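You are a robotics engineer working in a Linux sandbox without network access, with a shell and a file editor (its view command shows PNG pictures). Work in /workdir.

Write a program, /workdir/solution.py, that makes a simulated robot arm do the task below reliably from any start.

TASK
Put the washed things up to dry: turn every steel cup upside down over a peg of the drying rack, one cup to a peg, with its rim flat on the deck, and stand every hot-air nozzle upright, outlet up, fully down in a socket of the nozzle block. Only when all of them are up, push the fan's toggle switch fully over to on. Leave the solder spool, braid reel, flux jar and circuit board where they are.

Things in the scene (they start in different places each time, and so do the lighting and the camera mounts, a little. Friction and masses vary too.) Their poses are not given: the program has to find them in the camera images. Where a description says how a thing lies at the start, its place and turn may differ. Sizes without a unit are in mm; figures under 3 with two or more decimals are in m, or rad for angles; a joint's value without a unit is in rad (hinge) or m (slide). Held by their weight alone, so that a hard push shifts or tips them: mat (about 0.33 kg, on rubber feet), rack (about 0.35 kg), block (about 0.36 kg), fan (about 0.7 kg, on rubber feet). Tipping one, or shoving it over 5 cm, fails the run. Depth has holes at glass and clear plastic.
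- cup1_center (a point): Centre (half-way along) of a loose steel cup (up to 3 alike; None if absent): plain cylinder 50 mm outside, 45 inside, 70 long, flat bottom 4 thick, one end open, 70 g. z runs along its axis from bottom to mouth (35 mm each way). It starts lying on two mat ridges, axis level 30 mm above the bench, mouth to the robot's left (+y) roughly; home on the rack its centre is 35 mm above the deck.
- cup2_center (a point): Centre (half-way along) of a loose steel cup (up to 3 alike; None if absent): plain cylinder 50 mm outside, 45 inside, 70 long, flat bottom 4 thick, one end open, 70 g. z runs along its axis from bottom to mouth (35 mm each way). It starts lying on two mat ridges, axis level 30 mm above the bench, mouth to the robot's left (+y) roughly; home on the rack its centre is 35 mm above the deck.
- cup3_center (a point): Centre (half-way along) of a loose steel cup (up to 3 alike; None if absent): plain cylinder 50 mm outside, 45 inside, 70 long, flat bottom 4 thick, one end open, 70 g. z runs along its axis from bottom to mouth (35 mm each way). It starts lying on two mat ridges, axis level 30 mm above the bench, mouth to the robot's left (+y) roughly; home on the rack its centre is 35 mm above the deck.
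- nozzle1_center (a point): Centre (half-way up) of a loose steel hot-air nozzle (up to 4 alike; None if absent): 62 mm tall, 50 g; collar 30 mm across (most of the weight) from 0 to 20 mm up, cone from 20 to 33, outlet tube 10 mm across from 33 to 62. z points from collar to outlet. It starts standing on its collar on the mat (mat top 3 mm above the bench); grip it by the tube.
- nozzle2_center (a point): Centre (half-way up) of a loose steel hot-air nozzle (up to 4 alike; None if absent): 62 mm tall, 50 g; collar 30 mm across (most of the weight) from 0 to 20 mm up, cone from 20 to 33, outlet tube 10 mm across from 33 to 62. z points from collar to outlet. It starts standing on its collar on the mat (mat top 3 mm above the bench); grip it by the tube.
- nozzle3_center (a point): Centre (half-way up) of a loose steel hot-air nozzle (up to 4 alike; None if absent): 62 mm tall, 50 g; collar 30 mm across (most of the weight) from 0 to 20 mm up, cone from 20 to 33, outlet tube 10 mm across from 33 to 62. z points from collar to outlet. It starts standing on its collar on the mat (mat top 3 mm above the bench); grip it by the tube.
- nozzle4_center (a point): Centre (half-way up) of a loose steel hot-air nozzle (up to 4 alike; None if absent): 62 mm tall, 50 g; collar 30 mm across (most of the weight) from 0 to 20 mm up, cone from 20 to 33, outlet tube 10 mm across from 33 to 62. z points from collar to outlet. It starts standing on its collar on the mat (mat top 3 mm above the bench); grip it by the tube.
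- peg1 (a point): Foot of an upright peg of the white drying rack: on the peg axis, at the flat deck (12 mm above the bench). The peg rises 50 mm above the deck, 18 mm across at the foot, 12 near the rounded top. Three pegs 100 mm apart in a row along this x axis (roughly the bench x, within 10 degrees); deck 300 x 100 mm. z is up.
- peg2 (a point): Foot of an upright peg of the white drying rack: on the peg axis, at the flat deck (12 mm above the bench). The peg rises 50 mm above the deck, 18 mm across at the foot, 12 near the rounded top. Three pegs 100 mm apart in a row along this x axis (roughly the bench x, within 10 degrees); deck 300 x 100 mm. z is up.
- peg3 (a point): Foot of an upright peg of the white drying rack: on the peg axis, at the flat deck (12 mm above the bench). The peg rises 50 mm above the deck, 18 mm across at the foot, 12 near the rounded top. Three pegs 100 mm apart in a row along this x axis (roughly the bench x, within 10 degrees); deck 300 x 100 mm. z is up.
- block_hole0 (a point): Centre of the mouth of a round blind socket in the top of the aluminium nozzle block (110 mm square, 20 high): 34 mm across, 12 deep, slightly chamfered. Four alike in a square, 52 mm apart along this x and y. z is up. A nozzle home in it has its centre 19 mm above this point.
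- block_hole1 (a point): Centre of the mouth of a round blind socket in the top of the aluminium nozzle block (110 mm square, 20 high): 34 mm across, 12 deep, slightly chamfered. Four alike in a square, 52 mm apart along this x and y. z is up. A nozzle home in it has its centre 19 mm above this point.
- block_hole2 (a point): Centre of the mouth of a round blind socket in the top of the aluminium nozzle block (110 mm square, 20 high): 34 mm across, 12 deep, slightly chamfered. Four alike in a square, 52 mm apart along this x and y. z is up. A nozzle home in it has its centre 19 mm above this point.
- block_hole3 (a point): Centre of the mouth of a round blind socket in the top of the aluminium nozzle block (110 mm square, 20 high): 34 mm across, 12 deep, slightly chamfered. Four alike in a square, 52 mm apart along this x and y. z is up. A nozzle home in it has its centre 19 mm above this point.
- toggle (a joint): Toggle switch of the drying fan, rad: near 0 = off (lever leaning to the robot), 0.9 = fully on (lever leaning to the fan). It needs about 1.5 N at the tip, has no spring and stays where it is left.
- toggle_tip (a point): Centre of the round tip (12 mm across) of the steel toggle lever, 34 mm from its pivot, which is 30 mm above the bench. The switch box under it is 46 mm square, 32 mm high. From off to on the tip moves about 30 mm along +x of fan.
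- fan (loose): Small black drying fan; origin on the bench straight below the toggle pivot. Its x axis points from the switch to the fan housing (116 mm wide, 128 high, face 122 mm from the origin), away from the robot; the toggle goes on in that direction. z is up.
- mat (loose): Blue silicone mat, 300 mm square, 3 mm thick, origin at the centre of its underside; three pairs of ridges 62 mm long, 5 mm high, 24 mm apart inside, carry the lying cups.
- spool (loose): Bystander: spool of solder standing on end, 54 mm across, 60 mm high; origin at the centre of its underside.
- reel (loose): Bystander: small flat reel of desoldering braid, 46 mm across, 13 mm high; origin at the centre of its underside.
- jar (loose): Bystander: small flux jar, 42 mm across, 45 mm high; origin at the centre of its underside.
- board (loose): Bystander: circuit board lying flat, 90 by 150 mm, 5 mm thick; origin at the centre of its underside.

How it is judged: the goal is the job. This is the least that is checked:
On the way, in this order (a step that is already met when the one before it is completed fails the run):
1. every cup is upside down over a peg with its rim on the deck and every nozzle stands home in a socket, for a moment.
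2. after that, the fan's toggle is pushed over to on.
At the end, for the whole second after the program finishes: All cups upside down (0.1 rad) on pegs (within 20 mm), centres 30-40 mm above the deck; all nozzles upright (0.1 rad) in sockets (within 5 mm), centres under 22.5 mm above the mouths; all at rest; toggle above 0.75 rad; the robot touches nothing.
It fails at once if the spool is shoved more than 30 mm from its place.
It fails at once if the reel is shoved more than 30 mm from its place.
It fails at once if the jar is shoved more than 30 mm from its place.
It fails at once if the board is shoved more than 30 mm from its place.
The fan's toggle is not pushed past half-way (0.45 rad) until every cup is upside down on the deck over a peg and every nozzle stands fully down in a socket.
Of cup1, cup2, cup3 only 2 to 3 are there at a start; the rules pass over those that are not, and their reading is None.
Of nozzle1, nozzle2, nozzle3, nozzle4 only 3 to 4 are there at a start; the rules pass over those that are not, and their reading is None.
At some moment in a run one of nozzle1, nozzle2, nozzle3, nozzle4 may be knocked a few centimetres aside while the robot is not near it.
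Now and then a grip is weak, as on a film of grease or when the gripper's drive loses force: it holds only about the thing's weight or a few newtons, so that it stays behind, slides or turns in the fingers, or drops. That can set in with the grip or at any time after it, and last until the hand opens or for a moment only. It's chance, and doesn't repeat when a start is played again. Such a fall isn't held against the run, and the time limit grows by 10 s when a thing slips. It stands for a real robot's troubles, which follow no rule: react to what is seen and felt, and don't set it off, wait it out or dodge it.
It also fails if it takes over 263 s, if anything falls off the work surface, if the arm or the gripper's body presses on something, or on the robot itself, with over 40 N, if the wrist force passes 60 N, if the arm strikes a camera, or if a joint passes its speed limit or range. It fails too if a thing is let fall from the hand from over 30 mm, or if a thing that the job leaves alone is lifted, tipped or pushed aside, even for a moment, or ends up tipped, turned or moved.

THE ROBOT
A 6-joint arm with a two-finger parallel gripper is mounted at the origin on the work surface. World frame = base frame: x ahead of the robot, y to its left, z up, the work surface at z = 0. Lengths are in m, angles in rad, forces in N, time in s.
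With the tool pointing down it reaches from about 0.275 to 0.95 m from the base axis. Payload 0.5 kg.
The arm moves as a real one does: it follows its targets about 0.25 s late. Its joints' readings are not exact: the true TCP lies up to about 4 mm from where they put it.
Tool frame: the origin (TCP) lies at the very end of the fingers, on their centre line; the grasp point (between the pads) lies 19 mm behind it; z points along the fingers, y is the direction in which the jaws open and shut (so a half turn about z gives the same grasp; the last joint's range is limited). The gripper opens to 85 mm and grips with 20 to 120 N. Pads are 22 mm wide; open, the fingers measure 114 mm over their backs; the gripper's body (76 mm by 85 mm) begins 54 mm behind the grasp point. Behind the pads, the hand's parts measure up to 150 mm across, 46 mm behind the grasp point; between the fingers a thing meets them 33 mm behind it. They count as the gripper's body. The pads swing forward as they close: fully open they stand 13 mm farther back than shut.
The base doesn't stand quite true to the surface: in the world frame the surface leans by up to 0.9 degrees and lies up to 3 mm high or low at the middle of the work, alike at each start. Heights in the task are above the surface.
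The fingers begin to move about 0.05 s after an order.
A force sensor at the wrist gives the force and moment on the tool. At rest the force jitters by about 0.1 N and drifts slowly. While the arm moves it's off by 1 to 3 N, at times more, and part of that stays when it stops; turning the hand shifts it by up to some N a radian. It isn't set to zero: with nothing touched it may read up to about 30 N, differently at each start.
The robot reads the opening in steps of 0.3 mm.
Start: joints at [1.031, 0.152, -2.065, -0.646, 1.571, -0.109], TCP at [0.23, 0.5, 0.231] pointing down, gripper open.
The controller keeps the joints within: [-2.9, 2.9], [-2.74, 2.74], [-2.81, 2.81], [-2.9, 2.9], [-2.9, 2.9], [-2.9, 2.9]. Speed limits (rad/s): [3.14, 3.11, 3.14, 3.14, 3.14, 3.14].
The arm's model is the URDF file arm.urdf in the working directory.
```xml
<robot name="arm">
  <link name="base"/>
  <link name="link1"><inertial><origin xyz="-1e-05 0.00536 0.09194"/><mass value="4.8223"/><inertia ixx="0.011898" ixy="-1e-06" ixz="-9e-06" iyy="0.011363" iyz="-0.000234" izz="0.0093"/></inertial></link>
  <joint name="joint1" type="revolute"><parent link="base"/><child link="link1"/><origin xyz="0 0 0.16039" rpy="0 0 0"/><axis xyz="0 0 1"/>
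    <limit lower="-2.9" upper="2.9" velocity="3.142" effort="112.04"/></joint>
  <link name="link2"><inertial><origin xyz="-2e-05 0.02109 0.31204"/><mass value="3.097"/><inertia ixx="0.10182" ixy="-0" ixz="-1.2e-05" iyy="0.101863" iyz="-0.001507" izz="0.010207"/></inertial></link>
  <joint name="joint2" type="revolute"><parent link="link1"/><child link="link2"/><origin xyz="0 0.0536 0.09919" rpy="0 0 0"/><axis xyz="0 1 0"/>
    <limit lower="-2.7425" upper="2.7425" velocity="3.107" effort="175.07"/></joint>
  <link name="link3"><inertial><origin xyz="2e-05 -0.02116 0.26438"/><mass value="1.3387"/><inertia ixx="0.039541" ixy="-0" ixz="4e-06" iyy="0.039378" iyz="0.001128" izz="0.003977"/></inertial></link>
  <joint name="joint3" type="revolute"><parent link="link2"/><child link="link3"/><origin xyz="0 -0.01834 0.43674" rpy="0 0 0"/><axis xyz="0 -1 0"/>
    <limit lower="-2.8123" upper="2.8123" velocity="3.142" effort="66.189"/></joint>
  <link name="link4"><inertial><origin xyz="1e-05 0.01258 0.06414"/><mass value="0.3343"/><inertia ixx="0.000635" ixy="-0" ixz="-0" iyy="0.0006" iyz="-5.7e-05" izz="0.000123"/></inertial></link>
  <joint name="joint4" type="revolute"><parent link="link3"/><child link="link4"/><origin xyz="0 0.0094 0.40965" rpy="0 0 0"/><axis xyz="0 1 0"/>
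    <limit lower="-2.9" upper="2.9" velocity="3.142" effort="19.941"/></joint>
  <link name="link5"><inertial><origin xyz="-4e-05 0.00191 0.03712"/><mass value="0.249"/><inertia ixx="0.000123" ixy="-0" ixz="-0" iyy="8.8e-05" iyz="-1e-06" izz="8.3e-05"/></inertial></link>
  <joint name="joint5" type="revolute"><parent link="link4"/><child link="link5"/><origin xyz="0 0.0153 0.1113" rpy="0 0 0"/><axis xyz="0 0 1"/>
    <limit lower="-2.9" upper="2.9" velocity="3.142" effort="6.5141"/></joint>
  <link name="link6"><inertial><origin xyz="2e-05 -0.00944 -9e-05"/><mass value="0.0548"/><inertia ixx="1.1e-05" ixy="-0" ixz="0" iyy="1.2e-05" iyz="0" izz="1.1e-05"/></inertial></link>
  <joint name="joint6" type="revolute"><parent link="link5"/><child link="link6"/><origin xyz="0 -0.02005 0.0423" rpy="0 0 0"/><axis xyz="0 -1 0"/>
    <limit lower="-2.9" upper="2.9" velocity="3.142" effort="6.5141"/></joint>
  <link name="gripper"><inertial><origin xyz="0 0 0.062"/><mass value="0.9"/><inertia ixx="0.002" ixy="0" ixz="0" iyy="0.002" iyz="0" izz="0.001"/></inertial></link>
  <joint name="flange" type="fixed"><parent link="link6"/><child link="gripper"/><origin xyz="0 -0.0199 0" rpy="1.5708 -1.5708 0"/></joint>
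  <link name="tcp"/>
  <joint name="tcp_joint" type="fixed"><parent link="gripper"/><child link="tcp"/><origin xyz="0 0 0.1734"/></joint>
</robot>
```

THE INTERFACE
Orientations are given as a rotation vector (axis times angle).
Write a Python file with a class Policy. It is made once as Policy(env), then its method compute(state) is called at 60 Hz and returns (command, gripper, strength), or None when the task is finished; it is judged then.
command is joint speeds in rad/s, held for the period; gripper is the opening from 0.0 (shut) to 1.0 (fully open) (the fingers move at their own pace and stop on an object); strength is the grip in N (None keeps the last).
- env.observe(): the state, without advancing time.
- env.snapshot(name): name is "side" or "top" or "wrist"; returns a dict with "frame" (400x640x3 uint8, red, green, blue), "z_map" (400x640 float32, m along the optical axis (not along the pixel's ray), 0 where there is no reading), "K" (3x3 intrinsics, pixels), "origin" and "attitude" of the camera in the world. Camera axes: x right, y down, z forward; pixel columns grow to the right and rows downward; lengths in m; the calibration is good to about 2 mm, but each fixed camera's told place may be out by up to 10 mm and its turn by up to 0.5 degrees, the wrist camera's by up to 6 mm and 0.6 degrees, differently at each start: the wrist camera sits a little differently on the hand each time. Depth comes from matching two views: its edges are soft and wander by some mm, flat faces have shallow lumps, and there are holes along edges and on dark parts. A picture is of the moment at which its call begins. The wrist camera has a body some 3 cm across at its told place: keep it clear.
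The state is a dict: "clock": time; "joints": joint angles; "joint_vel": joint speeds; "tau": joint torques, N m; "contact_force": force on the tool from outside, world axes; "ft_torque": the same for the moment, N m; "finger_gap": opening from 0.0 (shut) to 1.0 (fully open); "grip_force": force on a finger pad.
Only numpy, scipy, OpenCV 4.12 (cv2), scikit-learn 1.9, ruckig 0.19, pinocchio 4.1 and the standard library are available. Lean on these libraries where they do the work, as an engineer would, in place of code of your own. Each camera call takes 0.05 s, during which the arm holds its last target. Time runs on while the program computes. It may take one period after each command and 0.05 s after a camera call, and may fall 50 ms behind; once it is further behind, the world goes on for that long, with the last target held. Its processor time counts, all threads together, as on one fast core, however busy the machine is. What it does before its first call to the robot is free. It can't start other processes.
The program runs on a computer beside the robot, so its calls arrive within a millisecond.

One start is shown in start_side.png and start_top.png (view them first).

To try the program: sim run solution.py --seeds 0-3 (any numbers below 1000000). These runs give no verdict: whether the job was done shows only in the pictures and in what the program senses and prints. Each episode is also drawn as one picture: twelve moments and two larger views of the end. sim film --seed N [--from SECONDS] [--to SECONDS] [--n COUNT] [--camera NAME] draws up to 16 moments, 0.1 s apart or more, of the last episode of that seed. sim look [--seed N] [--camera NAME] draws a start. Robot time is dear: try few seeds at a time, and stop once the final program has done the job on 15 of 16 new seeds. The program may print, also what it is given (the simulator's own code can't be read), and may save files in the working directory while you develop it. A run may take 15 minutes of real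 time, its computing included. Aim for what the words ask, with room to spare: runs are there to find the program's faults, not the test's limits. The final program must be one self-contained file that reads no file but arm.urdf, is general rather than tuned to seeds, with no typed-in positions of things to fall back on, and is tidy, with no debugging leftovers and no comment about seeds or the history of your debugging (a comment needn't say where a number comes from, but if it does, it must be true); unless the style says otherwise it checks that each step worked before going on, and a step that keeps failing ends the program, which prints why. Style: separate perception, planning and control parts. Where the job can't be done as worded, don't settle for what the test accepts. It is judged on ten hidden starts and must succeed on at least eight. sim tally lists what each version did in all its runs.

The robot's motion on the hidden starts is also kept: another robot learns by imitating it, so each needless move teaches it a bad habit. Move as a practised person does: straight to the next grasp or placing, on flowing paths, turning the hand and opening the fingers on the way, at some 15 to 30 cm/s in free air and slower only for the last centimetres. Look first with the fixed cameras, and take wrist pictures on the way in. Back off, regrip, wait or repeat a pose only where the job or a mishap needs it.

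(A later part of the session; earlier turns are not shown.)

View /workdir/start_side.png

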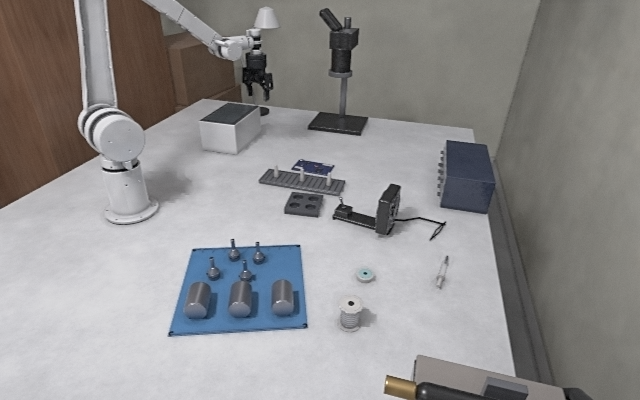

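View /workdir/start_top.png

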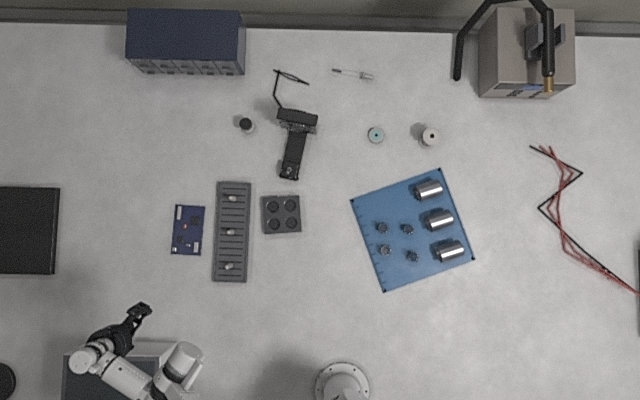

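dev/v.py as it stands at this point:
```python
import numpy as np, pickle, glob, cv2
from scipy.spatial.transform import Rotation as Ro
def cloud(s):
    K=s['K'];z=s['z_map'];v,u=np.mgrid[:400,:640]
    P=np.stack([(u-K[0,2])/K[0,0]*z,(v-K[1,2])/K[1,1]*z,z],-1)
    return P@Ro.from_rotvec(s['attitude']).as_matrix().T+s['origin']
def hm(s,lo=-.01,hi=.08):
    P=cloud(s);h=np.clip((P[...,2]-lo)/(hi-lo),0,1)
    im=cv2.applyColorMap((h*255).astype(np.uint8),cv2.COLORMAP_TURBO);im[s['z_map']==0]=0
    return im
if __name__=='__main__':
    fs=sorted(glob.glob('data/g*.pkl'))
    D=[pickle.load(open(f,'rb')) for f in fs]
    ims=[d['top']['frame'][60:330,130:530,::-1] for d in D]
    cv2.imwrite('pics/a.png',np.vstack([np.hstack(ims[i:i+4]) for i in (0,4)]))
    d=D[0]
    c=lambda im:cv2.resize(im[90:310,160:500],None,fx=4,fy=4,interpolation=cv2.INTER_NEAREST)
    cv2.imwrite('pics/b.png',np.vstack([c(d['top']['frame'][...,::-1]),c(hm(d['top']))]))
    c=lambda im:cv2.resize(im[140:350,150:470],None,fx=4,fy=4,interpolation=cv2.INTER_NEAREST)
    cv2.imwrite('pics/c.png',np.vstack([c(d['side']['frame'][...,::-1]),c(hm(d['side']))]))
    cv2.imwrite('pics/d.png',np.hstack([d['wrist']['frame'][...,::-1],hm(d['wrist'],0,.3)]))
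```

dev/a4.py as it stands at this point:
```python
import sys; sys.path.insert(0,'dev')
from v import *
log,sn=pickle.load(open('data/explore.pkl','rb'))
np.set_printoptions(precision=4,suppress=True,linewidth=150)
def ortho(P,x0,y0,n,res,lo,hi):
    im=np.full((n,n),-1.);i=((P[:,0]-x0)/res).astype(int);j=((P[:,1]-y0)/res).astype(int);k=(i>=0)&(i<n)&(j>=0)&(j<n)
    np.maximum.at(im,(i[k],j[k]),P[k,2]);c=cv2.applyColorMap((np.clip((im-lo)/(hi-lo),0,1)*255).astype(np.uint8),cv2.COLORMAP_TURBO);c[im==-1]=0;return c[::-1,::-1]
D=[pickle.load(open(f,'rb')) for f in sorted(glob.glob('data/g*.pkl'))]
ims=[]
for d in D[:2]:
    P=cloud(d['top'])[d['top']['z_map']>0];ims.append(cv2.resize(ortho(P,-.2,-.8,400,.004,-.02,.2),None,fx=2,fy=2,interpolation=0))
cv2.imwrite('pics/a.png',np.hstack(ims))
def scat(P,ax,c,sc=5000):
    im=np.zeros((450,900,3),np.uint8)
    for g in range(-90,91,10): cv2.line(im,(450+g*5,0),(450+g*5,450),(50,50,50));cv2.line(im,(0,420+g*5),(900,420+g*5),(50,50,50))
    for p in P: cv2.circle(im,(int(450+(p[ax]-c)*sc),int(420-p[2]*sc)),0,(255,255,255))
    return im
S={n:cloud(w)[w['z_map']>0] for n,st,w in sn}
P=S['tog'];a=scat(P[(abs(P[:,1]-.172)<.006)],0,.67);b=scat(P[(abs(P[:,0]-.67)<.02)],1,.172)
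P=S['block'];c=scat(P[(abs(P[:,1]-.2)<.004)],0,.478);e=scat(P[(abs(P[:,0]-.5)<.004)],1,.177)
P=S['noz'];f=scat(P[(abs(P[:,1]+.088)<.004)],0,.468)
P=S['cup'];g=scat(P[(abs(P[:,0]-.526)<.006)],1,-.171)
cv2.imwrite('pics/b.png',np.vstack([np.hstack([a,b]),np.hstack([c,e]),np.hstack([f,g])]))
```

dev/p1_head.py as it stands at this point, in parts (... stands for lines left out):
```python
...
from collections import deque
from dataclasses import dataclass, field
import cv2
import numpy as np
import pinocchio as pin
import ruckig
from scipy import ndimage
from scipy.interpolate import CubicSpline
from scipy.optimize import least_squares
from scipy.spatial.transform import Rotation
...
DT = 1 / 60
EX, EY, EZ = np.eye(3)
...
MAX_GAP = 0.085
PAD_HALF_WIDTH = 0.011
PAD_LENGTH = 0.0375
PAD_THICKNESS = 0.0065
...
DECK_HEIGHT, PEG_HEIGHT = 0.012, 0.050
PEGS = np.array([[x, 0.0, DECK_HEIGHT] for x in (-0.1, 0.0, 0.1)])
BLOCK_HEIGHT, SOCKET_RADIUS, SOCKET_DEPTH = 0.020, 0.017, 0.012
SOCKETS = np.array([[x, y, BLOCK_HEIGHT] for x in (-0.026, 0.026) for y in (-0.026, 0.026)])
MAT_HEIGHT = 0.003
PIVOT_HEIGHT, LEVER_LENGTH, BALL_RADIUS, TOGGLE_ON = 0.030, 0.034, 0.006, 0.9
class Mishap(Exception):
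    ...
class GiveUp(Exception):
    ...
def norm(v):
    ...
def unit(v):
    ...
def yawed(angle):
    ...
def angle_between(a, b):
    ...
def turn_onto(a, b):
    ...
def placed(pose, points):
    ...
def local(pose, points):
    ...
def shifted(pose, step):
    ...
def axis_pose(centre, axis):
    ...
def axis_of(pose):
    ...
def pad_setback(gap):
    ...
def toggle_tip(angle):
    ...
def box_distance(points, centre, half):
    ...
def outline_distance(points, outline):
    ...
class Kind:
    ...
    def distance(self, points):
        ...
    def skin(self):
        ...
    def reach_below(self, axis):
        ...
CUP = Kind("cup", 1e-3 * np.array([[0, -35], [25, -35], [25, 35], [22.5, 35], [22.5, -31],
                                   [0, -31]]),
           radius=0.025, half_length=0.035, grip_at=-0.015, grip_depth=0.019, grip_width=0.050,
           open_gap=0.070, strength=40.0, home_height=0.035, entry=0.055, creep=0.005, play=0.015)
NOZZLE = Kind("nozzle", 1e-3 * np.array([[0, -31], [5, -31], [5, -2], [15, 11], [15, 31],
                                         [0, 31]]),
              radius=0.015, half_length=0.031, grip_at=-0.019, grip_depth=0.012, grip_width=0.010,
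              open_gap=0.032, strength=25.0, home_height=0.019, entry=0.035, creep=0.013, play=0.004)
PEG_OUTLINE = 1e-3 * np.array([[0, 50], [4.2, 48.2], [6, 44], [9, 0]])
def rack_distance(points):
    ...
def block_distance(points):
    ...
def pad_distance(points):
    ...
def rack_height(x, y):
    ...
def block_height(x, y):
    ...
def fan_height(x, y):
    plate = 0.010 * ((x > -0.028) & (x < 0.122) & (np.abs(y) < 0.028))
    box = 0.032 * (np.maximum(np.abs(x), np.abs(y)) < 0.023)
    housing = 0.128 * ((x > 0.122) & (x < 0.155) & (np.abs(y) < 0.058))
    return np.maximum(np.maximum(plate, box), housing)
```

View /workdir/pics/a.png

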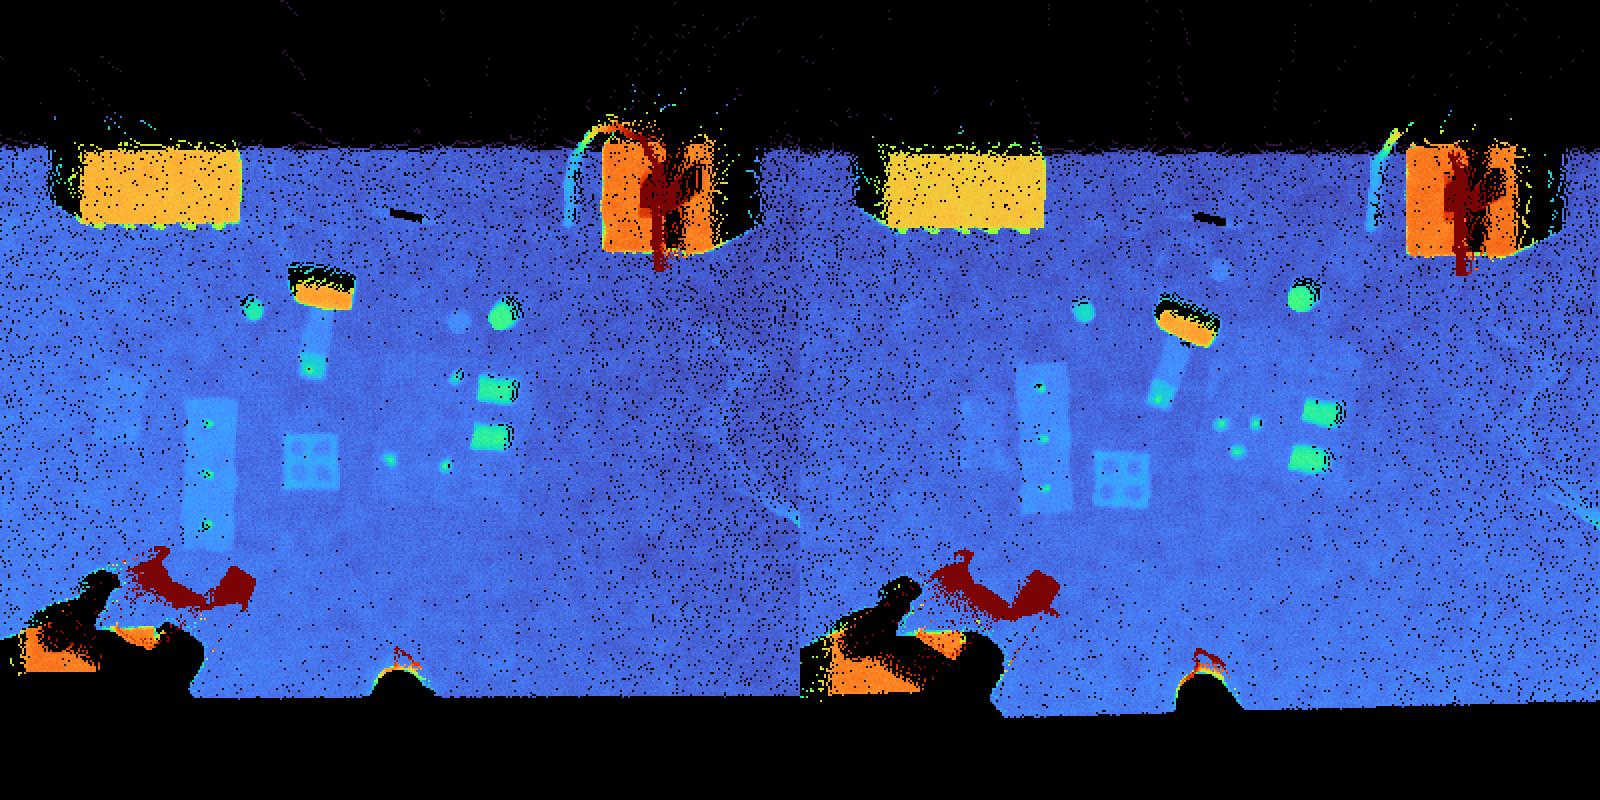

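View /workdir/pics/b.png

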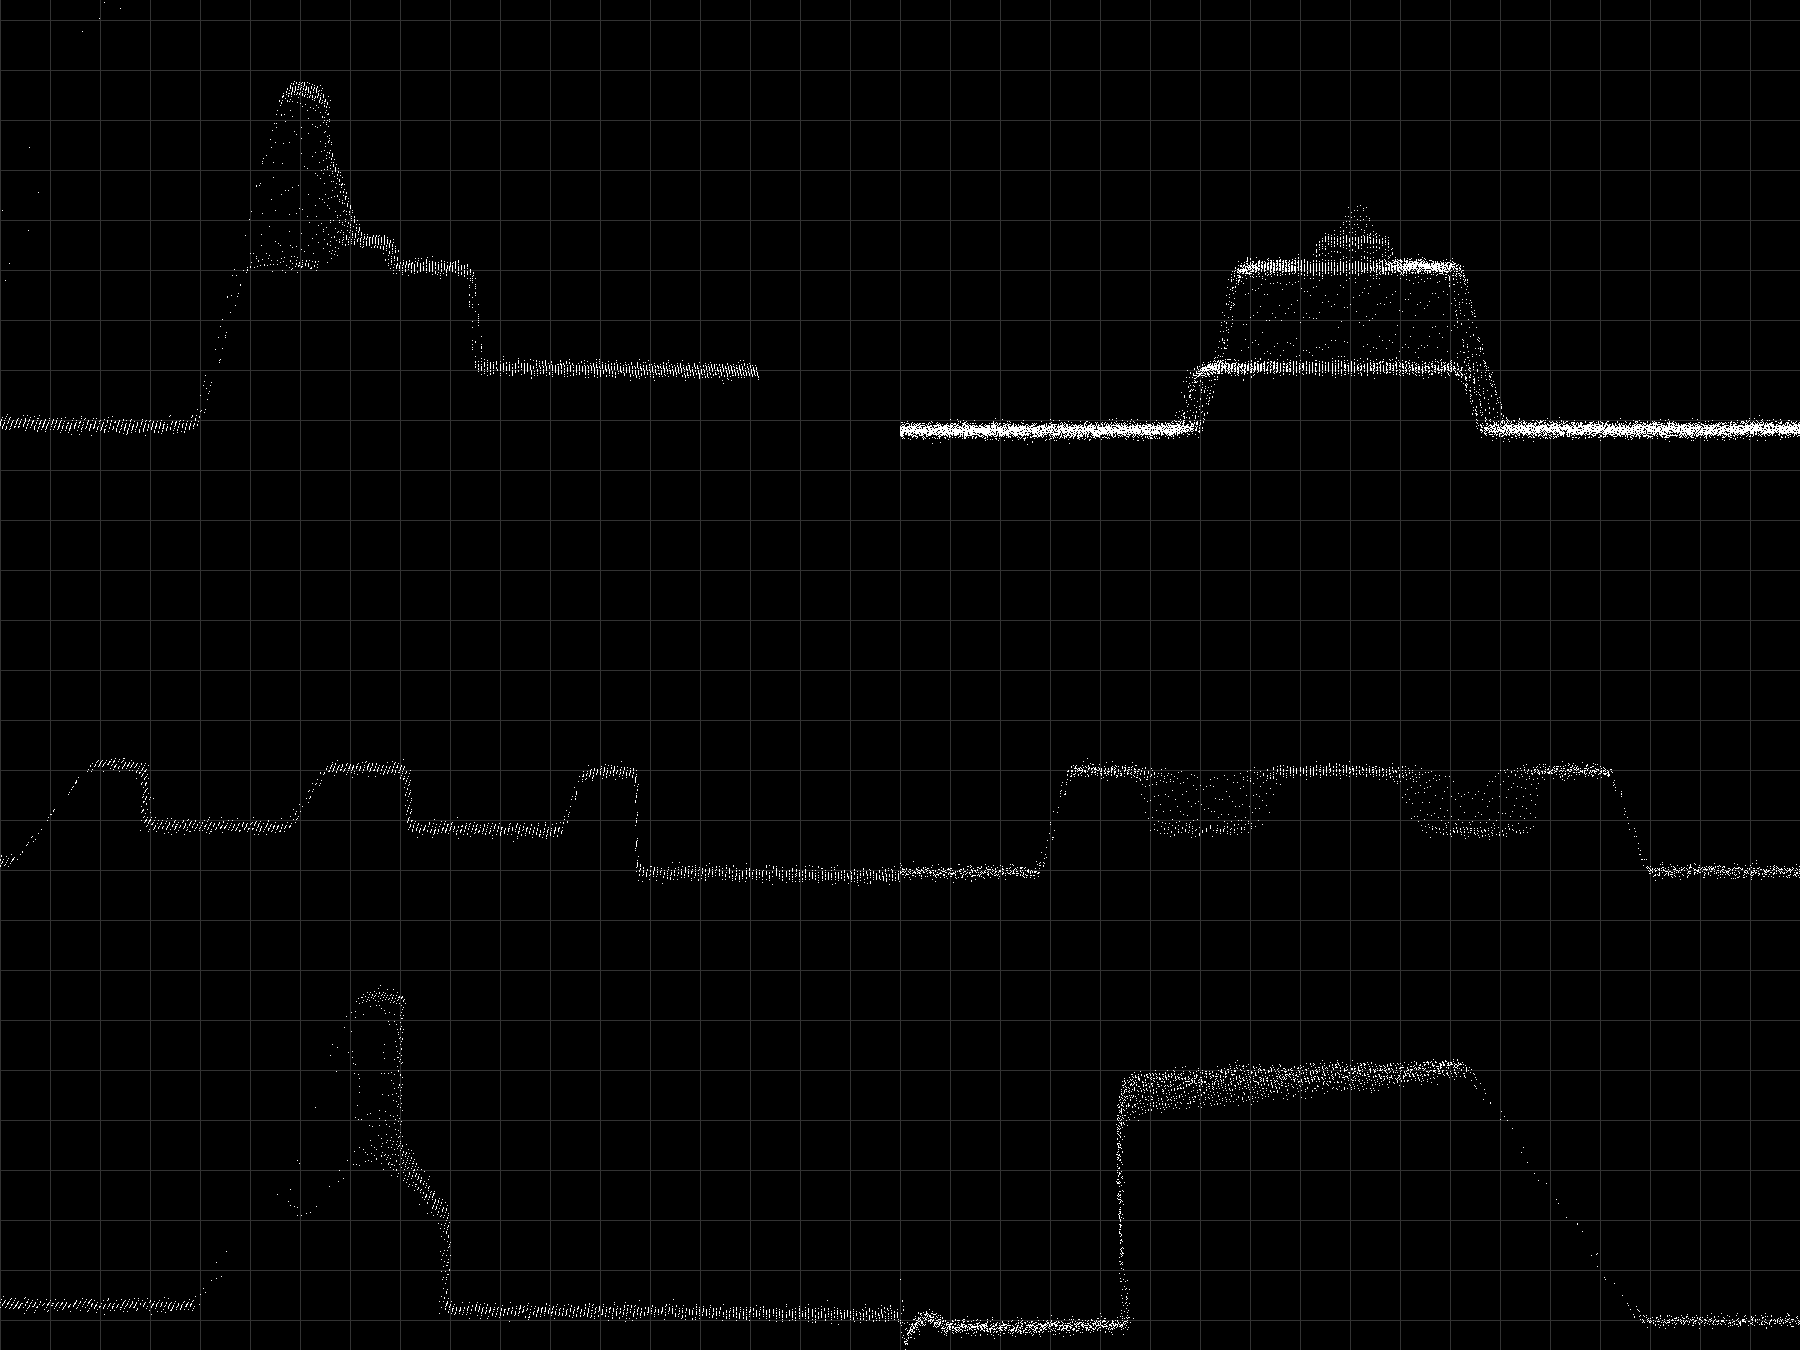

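```bash
cd /workdir; sed -i 's/plate = 0.010 \* ((x > -0.028) & (x < 0.122) & (np.abs(y) < 0.028))/plate = 0.012 * ((x > -0.028) \& (x < 0.122) \& (np.abs(y) < 0.028))/' dev/p1_head.py
cat > dev/p2_perc.py <<'E'
# ======================================================================================
# Perception
# ======================================================================================

def camera_pose(shot):
    return pin.SE3(Rotation.from_rotvec(shot["attitude"]).as_matrix(), np.array(shot["origin"]))


def back_project(depth, K, pose):
    rows, cols = np.indices(depth.shape, dtype=np.float32)
    rays = cv2.merge([(cols - float(K[0, 2])) / float(K[0, 0]) * depth,
                      (rows - float(K[1, 2])) / float(K[1, 1]) * depth, depth])
    return cv2.transform(rays, pose.homogeneous[:3])


def disc(radius):
    return cv2.getStructuringElement(cv2.MORPH_ELLIPSE, (2 * radius + 1, 2 * radius + 1))


def grown(mask, radius):
    return cv2.dilate(mask.astype(np.uint8), disc(radius)) > 0


def thinned(points, count):
    return points[np.linspace(0, len(points) - 1, min(count, len(points))).astype(int)]


def commonest(values, width=0.002):
    """The value about which most of the values crowd."""
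    values = np.sort(values)
    ends = np.searchsorted(values, values + width)
    first = np.argmax(ends - np.arange(len(values)))
    return float(np.median(values[first:ends[first]]))


def fit_shape(points, distance, guess, axes=(), count=500):
    """Move a shape, and turn it about the given axes, until it lies on the points.

    Returns its pose and the share of the points that lie on it.
    """
    if len(points) < 40:
        return guess, 0.0
    points = thinned(points, count).astype(float)
    axes = np.reshape(axes, (-1, 3))

    def pose_at(x):
        return pin.SE3(pin.exp3(30 * x[3:] @ axes) @ guess.rotation, guess.translation + x[:3])

    x = np.zeros(3 + len(axes))
    for spread in (0.004, 0.001):
        fit = least_squares(lambda x: distance(local(pose_at(x), points)), x, loss="cauchy",
                            f_scale=spread, x_scale=0.005, ftol=2e-3, gtol=None, max_nfev=12)
        x = fit.x
    return pose_at(x), float(np.mean(np.abs(fit.fun) < 0.0015))


class Grid:
    """The cells of a height map of the bench within the arm's reach."""
    CELL = 0.004
    CORNER = np.array([0.1, -0.8])
    SHAPE = (250, 400)

    @classmethod
    def cells(cls, points):
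        index = np.rint((points[..., :2] - cls.CORNER) / cls.CELL).astype(int)
        return (np.clip(index[..., 0], 0, cls.SHAPE[0] - 1),
                np.clip(index[..., 1], 0, cls.SHAPE[1] - 1))

    @classmethod
    def heights(cls, points):
        heights = np.zeros(cls.SHAPE, np.float32)
        np.maximum.at(heights, cls.cells(points), points[:, 2].astype(np.float32))
        heights[[0, -1]] = heights[:, [0, -1]] = 0
        return heights


@dataclass(eq=False)
class Item:
    """A cup or a nozzle."""
    kind: Kind
    pose: pin.SE3             # in the map
    sure: bool = True         # it is known which way it lies
    home: object = None       # the Berth it is in
    failures: int = 0


class TopCamera:
    """Coarse finding of everything on the bench, in the map frame."""
    ARM_ABOVE = 0.17          # nothing on the working part of the bench is as high as this

    def __init__(self, shot):
        self.origin = np.array(shot["origin"])
        self.plane = np.zeros(3)
        cloud, seen = self._cloud(shot)
        self.plane = self._bench_plane(cloud[seen])
        cloud, seen = self._cloud(shot)
        seen &= ~grown(cloud[..., 2] * seen > self.ARM_ABOVE, 4)
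        heights = cv2.morphologyEx(Grid.heights(cloud[seen]), cv2.MORPH_CLOSE, disc(1))
        self.rack = self._match(heights, rack_height, (-0.165, 0.165, 0.062), 15, 3, "rack")
        self.block = self._match(heights, block_height, (-0.07, 0.07, 0.07), 45, 6, "block")
        self.fan = self._match(heights, fan_height, (-0.045, 0.17, 0.07), 60, 5, "fan")
        mat = self._mat(shot["frame"], cloud, seen)
        self.mat_centre = cloud[mat & seen].mean(axis=0)
        self.items = self._split(cloud, mat & seen & (cloud[..., 2] < 0.085),
                                 np.full(seen.shape, MAT_HEIGHT))
        self.items = [item for item in self.items if self._as_at_start(item)]
        self.ground = self._ground(cloud, seen)

    def _cloud(self, shot):
        depth = shot["z_map"]
        depth = np.where(depth > 0, depth, cv2.medianBlur(depth, 3))
        cloud = back_project(depth, shot["K"], camera_pose(shot))
        cloud[..., 2] -= cloud[..., :2] @ self.plane[:2].astype(np.float32) + float(self.plane[2])
        return cloud, (depth > 0) & (cloud[..., 2] > -0.03)

    @staticmethod
    def _bench_plane(points):
        points = thinned(points[(norm(points[:, :2]) < 0.9) & (points[:, 0] > 0.15)], 8000)
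        design = np.c_[points[:, :2], np.ones(len(points))]
        off = points[:, 2] - commonest(points[:, 2], 0.01)
        for limit in (0.015, 0.006, 0.003, 0.003):
            on = np.abs(off) < limit
            plane = np.linalg.lstsq(design[on], points[on, 2], rcond=None)[0]
            off = points[:, 2] - design @ plane
        return plane

    @staticmethod
    def _match(heights, model, extent, span, step, name):
        """Pose at which a fixture's heights best match the map's."""
        back, front, side = extent
        half = int(np.hypot(max(-back, front), side) / Grid.CELL)
        x, y = (np.indices((2 * half + 1,) * 2) - half) * Grid.CELL
        image = np.pad(np.minimum(heights, 0.05), half)
        best = (np.inf, None, None)
        for yaw in np.radians(np.arange(-span, span + 1, step)):
            u, v = np.cos(yaw) * x + np.sin(yaw) * y, np.cos(yaw) * y - np.sin(yaw) * x
            window = ((u > back) & (u < front) & (np.abs(v) < side)).astype(np.float32)
            template = np.minimum(model(u, v), 0.05).astype(np.float32)
            cost = cv2.matchTemplate(image, template, cv2.TM_SQDIFF, mask=window)
            least, _, where, _ = cv2.minMaxLoc(cost / np.sum(template ** 2))
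            best = min(best, (least, yaw, where[::-1]), key=lambda match: match[0])
        if best[0] > 0.45:
            raise GiveUp(f"the top camera does not find the {name}")
        return pin.SE3(yawed(best[1]), np.r_[Grid.CORNER + np.array(best[2]) * Grid.CELL, 0.0])

    @staticmethod
    def _mat(frame, cloud, seen):
        """The pixels of the blue mat and of what is on it."""
        red, green, blue = cv2.split(cv2.blur(frame, (3, 3)).astype(np.float32))
        tinted = (blue > 1.25 * red + 4) & (green > 1.12 * red) & seen & (cloud[..., 2] < 0.012)
        count, labels, stats, _ = cv2.connectedComponentsWithStats(tinted.astype(np.uint8))
        if count < 2 or stats[1:, cv2.CC_STAT_AREA].max() < 2500:
            raise GiveUp("the top camera does not find the mat")
        largest = labels == 1 + stats[1:, cv2.CC_STAT_AREA].argmax()
        corners = cv2.boxPoints(cv2.minAreaRect(cv2.findNonZero(largest.astype(np.uint8))))
        mask = cv2.fillConvexPoly(np.zeros(seen.shape, np.uint8), np.rint(corners).astype(int), 1)
        return grown(mask, 2)

    @staticmethod
    def _split(cloud, where, floor):
        """Cups and nozzles among the chosen pixels; a lying one may be given end for end."""
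        rise = np.where(where, cloud[..., 2] - floor, 0).astype(np.float32)
        items = []
        bulk = ndimage.binary_fill_holes(cv2.morphologyEx((rise > 0.034).astype(np.uint8),
                                                          cv2.MORPH_CLOSE, disc(1)))
        bulk = cv2.morphologyEx(bulk.astype(np.uint8), cv2.MORPH_OPEN, disc(5))
        count, labels = cv2.connectedComponents(bulk)
        for label in range(1, count):
            blob = (labels == label) & where
            points, base = cloud[blob].astype(float), float(np.median(floor[blob]))
            top = np.percentile(points[:, 2], 85)
            centre = points[points[:, 2] > top - 0.015].mean(axis=0)
            spread, directions = np.linalg.eigh(np.cov(points[:, :2].T))
            if top - base > 0.061 and spread[1] < 1.7 * spread[0]:
                pose = axis_pose([*centre[:2], base + CUP.half_length], -EZ)
            else:
                pose = axis_pose([*centre[:2], base + CUP.radius], np.r_[directions[:, 1], 0.0])
            items.append(Item(CUP, pose, sure=False))
        rise[grown(bulk, 3)] = 0
        smooth = cv2.GaussianBlur(rise, (0, 0), 1.2)
        peaks = (smooth == cv2.dilate(smooth, disc(7))) & (smooth > 0.019)
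        for row, col in np.argwhere(peaks):
            patch = np.s_[max(row - 14, 0):row + 15, max(col - 14, 0):col + 15]
            points, above = cloud[patch].astype(float), rise[patch]
            reach = norm(points[..., :2] - cloud[row, col, :2])
            base = float(floor[row, col])
            if above[reach < 0.012].max() > 0.037:
                centre = points[(reach < 0.018) & (above > 0.016)].mean(axis=0)
                pose = axis_pose([*centre[:2], base + NOZZLE.half_length], -EZ)
            else:
                points = points[(reach < 0.045) & (above > 0.010)]
                if len(points) < 15:
                    continue
                along = np.linalg.eigh(np.cov(points[:, :2].T))[1][:, 1]
                pose = axis_pose([*points.mean(axis=0)[:2], base + NOZZLE.radius], np.r_[along, 0])
            items.append(Item(NOZZLE, pose, sure=False))
        return items

    @staticmethod
    def _as_at_start(item):
        """Give an item the attitude it has at the start; False if it cannot be one of them."""
        axis, centre = axis_of(item.pose), item.pose.translation
        if item.kind is CUP:
            if abs(axis[2]) > 0.5:
                return False
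            item.pose = axis_pose([*centre[:2], 0.030], axis * np.sign(axis[1]))
        else:
            item.pose = axis_pose([*centre[:2], MAT_HEIGHT + NOZZLE.half_length], -EZ)
        item.sure = True
        return True

    def _ground(self, cloud, seen):
        """Height map of all that stays where it is."""
        heights = cv2.morphologyEx(Grid.heights(cloud[seen]), cv2.MORPH_CLOSE, disc(1))
        heights[cv2.medianBlur(heights, 3) < 0.009] = 0
        places = np.moveaxis(np.indices(Grid.SHAPE), 0, -1) * Grid.CELL + Grid.CORNER
        places = np.concatenate([places, np.zeros((*Grid.SHAPE, 1))], axis=-1)
        for item in self.items:
            room = np.hypot(item.kind.radius, item.kind.half_length * (item.kind is CUP)) + 0.016
            heights[norm(places[..., :2] - item.pose.translation[:2]) < room] = 0
        for pose, model, half in ((self.rack, rack_height, (0.16, 0.06)),
                                  (self.block, block_height, (0.065, 0.065))):
            x, y, _ = np.moveaxis(local(pose, places), -1, 0)
            on = (np.abs(x) < half[0]) & (np.abs(y) < half[1])
            heights[on] = model(x[on], y[on])
        return heights

    def survey(self, shot, hand):
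        """The cups and nozzles in view, and a test of whether a place is in clear view.

        hand: points of the hand, in the map.
        """
        cloud, seen = self._cloud(shot)
        cells = Grid.cells(cloud)
        ground = cv2.dilate(self.ground, disc(2))[cells]
        floor = np.minimum(cv2.morphologyEx(self.ground, cv2.MORPH_OPEN, disc(5)),
                           BLOCK_HEIGHT)[cells]
        pose, K = camera_pose(shot), shot["K"]

        def pixels(points):
            ray = local(pose, points + np.outer(points[:, :2] @ self.plane[:2] + self.plane[2], EZ))
            col, row = np.rint(ray[:, :2] / ray[:, 2:] * K[0, 0] + K[:2, 2]).astype(int).T
            return np.clip(row, 0, seen.shape[0] - 1), np.clip(col, 0, seen.shape[1] - 1)

        hidden = seen & (cloud[..., 2] > 0.11) & (ground < 0.08)
        hidden[pixels(hand)] = True
        hidden = grown(hidden, 6)
        doubtful = grown(hidden, 11)
        in_reach = (cloud[..., 0] > 0.13) & (norm(cloud[..., :2]) < 0.98)
        new = seen & in_reach & ~hidden & (cloud[..., 2] > ground + 0.009) & (ground < 0.07)

        def in_view(place):
            return not doubtful[pixels(place[None])][0]

        found = self._split(cloud, new, np.maximum(floor, 0.002))
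        return [item for item in found if in_view(item.pose.translation)], in_view


class WristCamera:
    """Turns wrist pictures into points in the world. Its mount is trued on the open pads."""

    def __init__(self, shot, tcp):
        self.K = shot["K"]
        self.mount = tcp.inverse() * camera_pose(shot)
        cloud, sound = self.cloud(shot)
        points = cloud[sound & (shot["z_map"] < 0.16)]
        error = np.zeros(3)
        for band in (0.008, 0.003):
            near = points[(np.abs(pad_distance(points - error)) < band)
                          & (points[:, 2] - error[2] > -pad_setback(MAX_GAP) - PAD_LENGTH - band)]
            pose, share = fit_shape(near, pad_distance, pin.SE3(np.eye(3), error), count=2500)
            error = pose.translation.copy()
        if share < 0.5 or np.abs(error).max() > 0.010:
            raise GiveUp("the wrist camera does not find the finger pads")
        self.mount = shifted(self.mount, -error)

    def cloud(self, shot):
        """The picture's points in the tool frame, and which of them are not on a soft edge."""
        depth = shot["z_map"]
        filled = np.where(depth > 0, depth, cv2.medianBlur(depth, 3))
        slope = cv2.magnitude(cv2.Sobel(filled, cv2.CV_32F, 1, 0), cv2.Sobel(filled, cv2.CV_32F, 0, 1))
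        sound = (depth > 0) & (slope * float(self.K[0, 0]) / 8 < 3.6 * depth)
        return back_project(filled, self.K, self.mount), sound

    def view(self, shot, tcp, gap):
        cloud, sound = self.cloud(shot)
        x, y, z = cv2.split(cloud)
        fingers = (z < 0.002 - pad_setback(gap)) & (np.abs(y) > gap / 2 - 0.0015) & (np.abs(x) < 0.024)
        hand = (fingers & (np.abs(y) < gap / 2 + 0.016)) | (z < -0.054) | (fingers & (z < -0.035))
        keep = sound & ~grown(hand & (shot["z_map"] > 0), 2) & (shot["z_map"] < 0.5)
        return WristView(cv2.transform(cloud, tcp.homogeneous[:3]), keep, tcp, self.mount)

    def sees(self, points, tcp, gap):
        """Whether all the points are in the picture and not behind the hand."""
        ray = local(tcp * self.mount, points)
        if ray[:, 2].min() < 0.05 or ray[:, 2].max() > 0.36:
            return False
        col, row = (ray[:, :2] / ray[:, 2:] * self.K[0, 0] + self.K[:2, 2]).T
        eye, target = self.mount.translation, local(tcp, points)
        at_tips = eye + (target - eye) * ((-pad_setback(gap) - eye[2]) / (target[:, 2:] - eye[2]))
        past_hand = (at_tips[:, 0] > PAD_HALF_WIDTH) | (np.abs(at_tips[:, 1]) < gap / 2 - 0.002)
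        return bool(np.all(past_hand & (col > 25) & (col < 615) & (row > 15) & (row < 335)))


class WristView:
    """One wrist picture, without the hand. All poses are in the world unless said otherwise."""

    def __init__(self, cloud, keep, tcp, mount):
        self.points = cloud[keep].astype(float)
        self.tcp = tcp
        self.eye = (tcp * mount).translation.copy()

    def around(self, centre, radius):
        offset = self.points[:, :2] - centre[:2]
        return self.points[np.einsum("ij,ij->i", offset, offset) < radius ** 2]

    def bench_height(self):
        return commonest(thinned(self.points, 4000)[:, 2], 0.004)

    def rack(self, guess):
        points = thinned(self.around(guess.translation, 0.2), 40000)
        x, y, z = local(guess, points).T
        deck = (np.abs(x) < 0.14) & (np.abs(y) < 0.035)
        if deck.sum() < 300:
            return None
        guess = shifted(guess, (commonest(z[deck], 0.003) - DECK_HEIGHT) * EZ)
        x, y, z = local(guess, points).T
        near = (np.abs(x) < 0.175) & (np.abs(y) < 0.068)
        off_peg = np.hypot(np.abs(x[:, None] - PEGS[:, 0]).min(axis=1), y)
        pegs = near & (z > 0.022) & (z < 0.066) & (off_peg < 0.025)
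        if pegs.sum() < 40:
            return None
        points = np.vstack([thinned(points[pegs], 300), thinned(points[near & (z < 0.016)], 400)])
        pose, share = fit_shape(points, rack_distance, guess, np.eye(3), count=700)
        on_pegs = np.mean(rack_distance(local(pose, points[:min(pegs.sum(), 300)])) < 0.002)
        return pose if share > 0.7 and on_pegs > 0.6 else None

    def block(self, guess, covered=()):
        """covered: places at which something stands in or hangs over the block."""
        points = self.around(guess.translation, 0.105)
        for place in covered:
            points = points[norm(points[:, :2] - place[:2]) > 0.020]
        x, y, z = local(guess, points).T
        top = (np.maximum(np.abs(x), np.abs(y)) < 0.045) & (np.abs(z - BLOCK_HEIGHT) < 0.0105)
        if top.sum() < 300:
            return None
        pose = shifted(guess, (commonest(z[top], 0.003) - BLOCK_HEIGHT) * EZ)
        for band, axes in ((0.02, [EZ]), (0.005, np.eye(3))):
            x, y, z = local(pose, points).T
            to_rim = np.abs(np.hypot(np.abs(x) - 0.026, np.abs(y) - 0.026) - SOCKET_RADIUS)
            to_side = np.abs(np.maximum(np.abs(x), np.abs(y)) - 0.055)
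            near = (np.minimum(to_rim, to_side) < band) & (z < BLOCK_HEIGHT + 0.004)
            pose, share = fit_shape(points[near], block_distance, pose, axes, count=1500)
        return pose if share > 0.8 else None

    def _lumps(self, centre, radius, floor):
        """The separate heaps of points that stand above the floor near a place."""
        points = self.around(centre, radius)
        points = points[(points[:, 2] > floor + 0.011) & (points[:, 2] < floor + 0.10)]
        if len(points) < 60:
            return []
        cells = tuple(((points[:, :2] - centre[:2] + radius) / 0.002).astype(int).T)
        taken = np.zeros((int(radius / 0.001) + 2,) * 2, np.uint8)
        taken[cells] = 1
        count, labels = cv2.connectedComponents(cv2.dilate(taken, disc(1)))
        lumps = [points[labels[cells] == label] for label in range(1, count)]
        return [lump for lump in lumps if len(lump) > 60]

    def item(self, kind, guess, search):
        """A thing that lies as expected, within `search` of where it is expected."""
        centre, axis = guess.translation, axis_of(guess)
        floor = centre[2] - kind.reach_below(axis)
        upright = abs(axis[2]) > 0.97
        if upright and kind is NOZZLE:
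            points = self.around(centre, search + 0.005)
            points = points[np.abs(points[:, 2] - centre[2] - 0.023) < 0.018]
            tubes = [lump for lump in self._lumps(centre, search + 0.02, floor + 0.028)
                     if np.ptp(lump[:, :2], axis=0).max() < 0.02]
            if not tubes:
                return None
            tube = min(tubes, key=lambda lump: norm(lump.mean(axis=0)[:2] - centre[:2]))
            top = np.percentile(tube[:, 2], 95)
            guess = axis_pose([*tube.mean(axis=0)[:2], top - kind.half_length], axis)
        axes = [] if upright else [EZ, unit(np.cross(axis, EZ))]
        pose = guess
        for band in (0.006 if upright and kind is NOZZLE else 0.016, 0.005):
            points = thinned(self.around(pose.translation, 0.065), 12000)
            floor = pose.translation[2] - kind.reach_below(axis_of(pose))
            points = points[points[:, 2] > floor + 0.010 + band / 4]
            pose, share = fit_shape(points[kind.distance(local(pose, points)) < band],
                                    kind.distance, pose, axes)
        return pose if share > 0.75 and self._covers(kind, pose, points) else None

    @staticmethod
    def _covers(kind, pose, points):
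        """Whether enough of a fitted thing is backed by points."""
        own = local(pose, points)
        own = own[kind.distance(own) < 0.002]
        return len(own) > 60 and np.ptp(own, axis=0).max() > 0.04

    def unknown_item(self, kind, place, floor):
        """A thing near a place that may lie any way. Yields between fits, to spread the work."""
        lumps = self._lumps(place, 0.085, floor)
        if not lumps:
            return None
        lump = min(lumps, key=lambda points: np.median(norm(points[:, :2] - place[:2])))
        lump = thinned(lump, 3000)
        middle = (lump.min(axis=0) + lump.max(axis=0)) / 2
        top = np.percentile(lump[:, 2], 98)
        long, across = np.linalg.eigh(np.cov(lump[:, :2].T))[1].T[::-1]
        axes = [np.r_[way, 0.0] for way in (long, -long, across, -across)] + [EZ, -EZ]
        fits = []
        for axis in axes:
            guess = axis_pose([*middle[:2], top - kind.reach_below(-axis)], axis)
            pose, share = fit_shape(lump, kind.distance, guess, guess.rotation.T[:2], count=400)
            fits.append((np.mean(np.minimum(kind.distance(local(pose, lump)), 0.004)), share, pose))
            yield
        _, share, pose = min(fits, key=lambda fit: fit[0])
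        return pose if share > 0.6 else None

    def held(self, kind, expected):
        """Pose in the tool frame of the thing between the pads, or None if there is none."""
        points = local(self.tcp, self.around(self.tcp.translation, 0.075))
        points = points[(np.abs(points[:, 1]) < kind.radius + 0.002) & (norm(points) < 0.075)]
        points = thinned(points, 6000)
        pose, near = expected, points[kind.distance(local(expected, points)) < 0.012]
        pose, share = fit_shape(near, kind.distance, pose, [EY])
        near = points[kind.distance(local(pose, points)) < 0.004]
        pose, share = fit_shape(near, kind.distance, pose, [EY])
        if angle_between(axis_of(pose), axis_of(expected)) < 0.035:
            pose, share = fit_shape(near, kind.distance, pin.SE3(expected.rotation, pose.translation))
        return pose if share > 0.7 and len(near) > 150 else None

    def toggle(self, fan):
        """The fan's pose and the lever's angle."""
        points = self.around(fan.translation, 0.11)
        x, y, z = local(fan, points).T
        lid = (np.hypot(x, y) < 0.05) & (np.abs(z - 0.032) < 0.009)
        if lid.sum() < 300:
            return None
        base = commonest(points[lid, 2], 0.002) - 0.032
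        z = points[:, 2] - base
        lid = points[(np.hypot(x, y) < 0.055) & (np.abs(z - 0.032) < 0.002)]
        centre = np.array(cv2.minAreaRect(lid[:, :2].astype(np.float32))[0])

        def switch_distance(p):
            return np.minimum(box_distance(p, [0, 0, 0], [0.023, 0.023, 0.032]),
                              box_distance(p, [0.1, 0, 0], [0.128, 0.029, 0.012]))

        pose = pin.SE3(fan.rotation, np.r_[centre, base])
        x, y, z = local(pose, points).T
        near = (x > -0.03) & (np.abs(y) < 0.036) & (z > 0.008) & (z < 0.034)
        pose, share = fit_shape(points[near], switch_distance, pose, [EZ], count=1200)
        x, y, z = local(pose, points).T
        crown = points[(np.abs(x) < 0.03) & (np.abs(y) < 0.012) & (z > 0.059) & (z < 0.075)]
        if share < 0.7 or len(crown) < 40:
            return None
        ball, share = fit_shape(crown, lambda p: norm(p) - BALL_RADIUS,
                                pin.SE3(np.eye(3), crown.mean(axis=0) - 0.004 * EZ))
        x, y, z = local(pose, ball.translation)
        return (pose, np.arcsin(np.clip(x / LEVER_LENGTH, -1, 1)) + TOGGLE_ON / 2) if share > 0.6 else None


E
cat > dev/t1.py <<'E'
import sys,time; sys.path.insert(0,'dev')
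exec(open('dev/p1_head.py').read()+open('dev/p2_perc.py').read())
import pickle,glob
np.set_printoptions(precision=4,suppress=True,linewidth=170)
m=pin.buildModelFromUrdf('arm.urdf');dd=m.createData();fid=m.getFrameId('tcp')
def fk(q): pin.framesForwardKinematics(m,dd,q);return dd.oMf[fid].copy()
def yw(T): return round(np.degrees(np.arctan2(T.rotation[1,0],T.rotation[0,0])),1)
D=[pickle.load(open(f,'rb')) for f in sorted(glob.glob('data/g*.pkl'))]
ims=[]
for d in D:
    t=time.time();top=TopCamera(d['top']);t1=time.time();T=fk(d['st']['joints']);w=WristCamera(d['wrist'],T);t2=time.time()
    f,iv=top.survey(d['top'],T.translation[None]);t3=time.time()
    print(round(t1-t,3),round(t2-t1,3),round(t3-t2,3),'mount',(w.mount.translation-[.0695,.0112,-.1431])*1e3,[(p.translation[:2],yw(p)) for p in (top.rack,top.block,top.fan)],[i.kind.name[0] for i in top.items],[i.kind.name[0] for i in f])
    im=d['top']['frame'][...,::-1].copy();im=cv2.resize(im,None,fx=2,fy=2);C=camera_pose(d['top']);K=d['top']['K']
    def dr(P,c):
        P=P+np.outer(P[:,:2]@top.plane[:2]+top.plane[2],EZ);r=local(C,P)
        for u in r[:,:2]/r[:,2:]*K[0,0]+K[:2,2]: cv2.circle(im,(int(u[0]*2+1),int(u[1]*2+1)),1,c,-1)
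    dr(placed(top.rack,PEGS),(0,0,255));dr(placed(top.block,SOCKETS),(0,0,255));dr(placed(top.fan,np.array([toggle_tip(0),[.122,0,.128]])),(0,0,255))
    for i in top.items: dr(placed(i.pose,np.array([[0,0,-.03],[0,0,0],[0,0,.01],[0,0,.02],[0,0,.03]])),(0,255,0))
    ims.append(im[180:620,340:1000])
cv2.imwrite('pics/a.png',np.vstack([np.hstack(ims[i:i+2]) for i in (0,2,4,6)]))
top=TopCamera(D[0]['top']);log,sn=pickle.load(open('data/explore.pkl','rb'))
w=WristCamera(sn[0][2],fk(sn[0][1]['joints']));print(w.mount.translation)
for n,st,s in sn:
    t=time.time();v=w.view(s,fk(st['joints']),st['finger_gap']*.085);print(n,round(time.time()-t,3),v.bench_height())
    for nm,f in [('rack',lambda:v.rack(top.rack)),('block',lambda:v.block(top.block)),('tog',lambda:v.toggle(top.fan))]+[(i.kind.name+str(k),lambda i=i:v.item(i.kind,i.pose,.03)) for k,i in enumerate(top.items)]:
        t=time.time();r=f();t=time.time()-t
        if r is None: continue
        a=''
        if nm=='tog': r,a=r
        print('   ',nm,round(t,3),r.translation,yw(r),axis_of(r),a)
for i in top.items: print(i.pose.translation,axis_of(i.pose))
E
python dev/t1.py
```

View /workdir/pics/a.png

```text
Traceback (most recent call last):
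  File "/workdir/dev/t1.py", line 11, in <module>
    t=time.time();top=TopCamera(d['top']);t1=time.time();T=fk(d['st']['joints']);w=WristCamera(d['wrist'],T);t2=time.time()
                      ~~~~~~~~~^^^^^^^^^^
  File "<string>", line 307, in __init__
  File "<string>", line 349, in _match
GiveUp: the top camera does not find the fan
```

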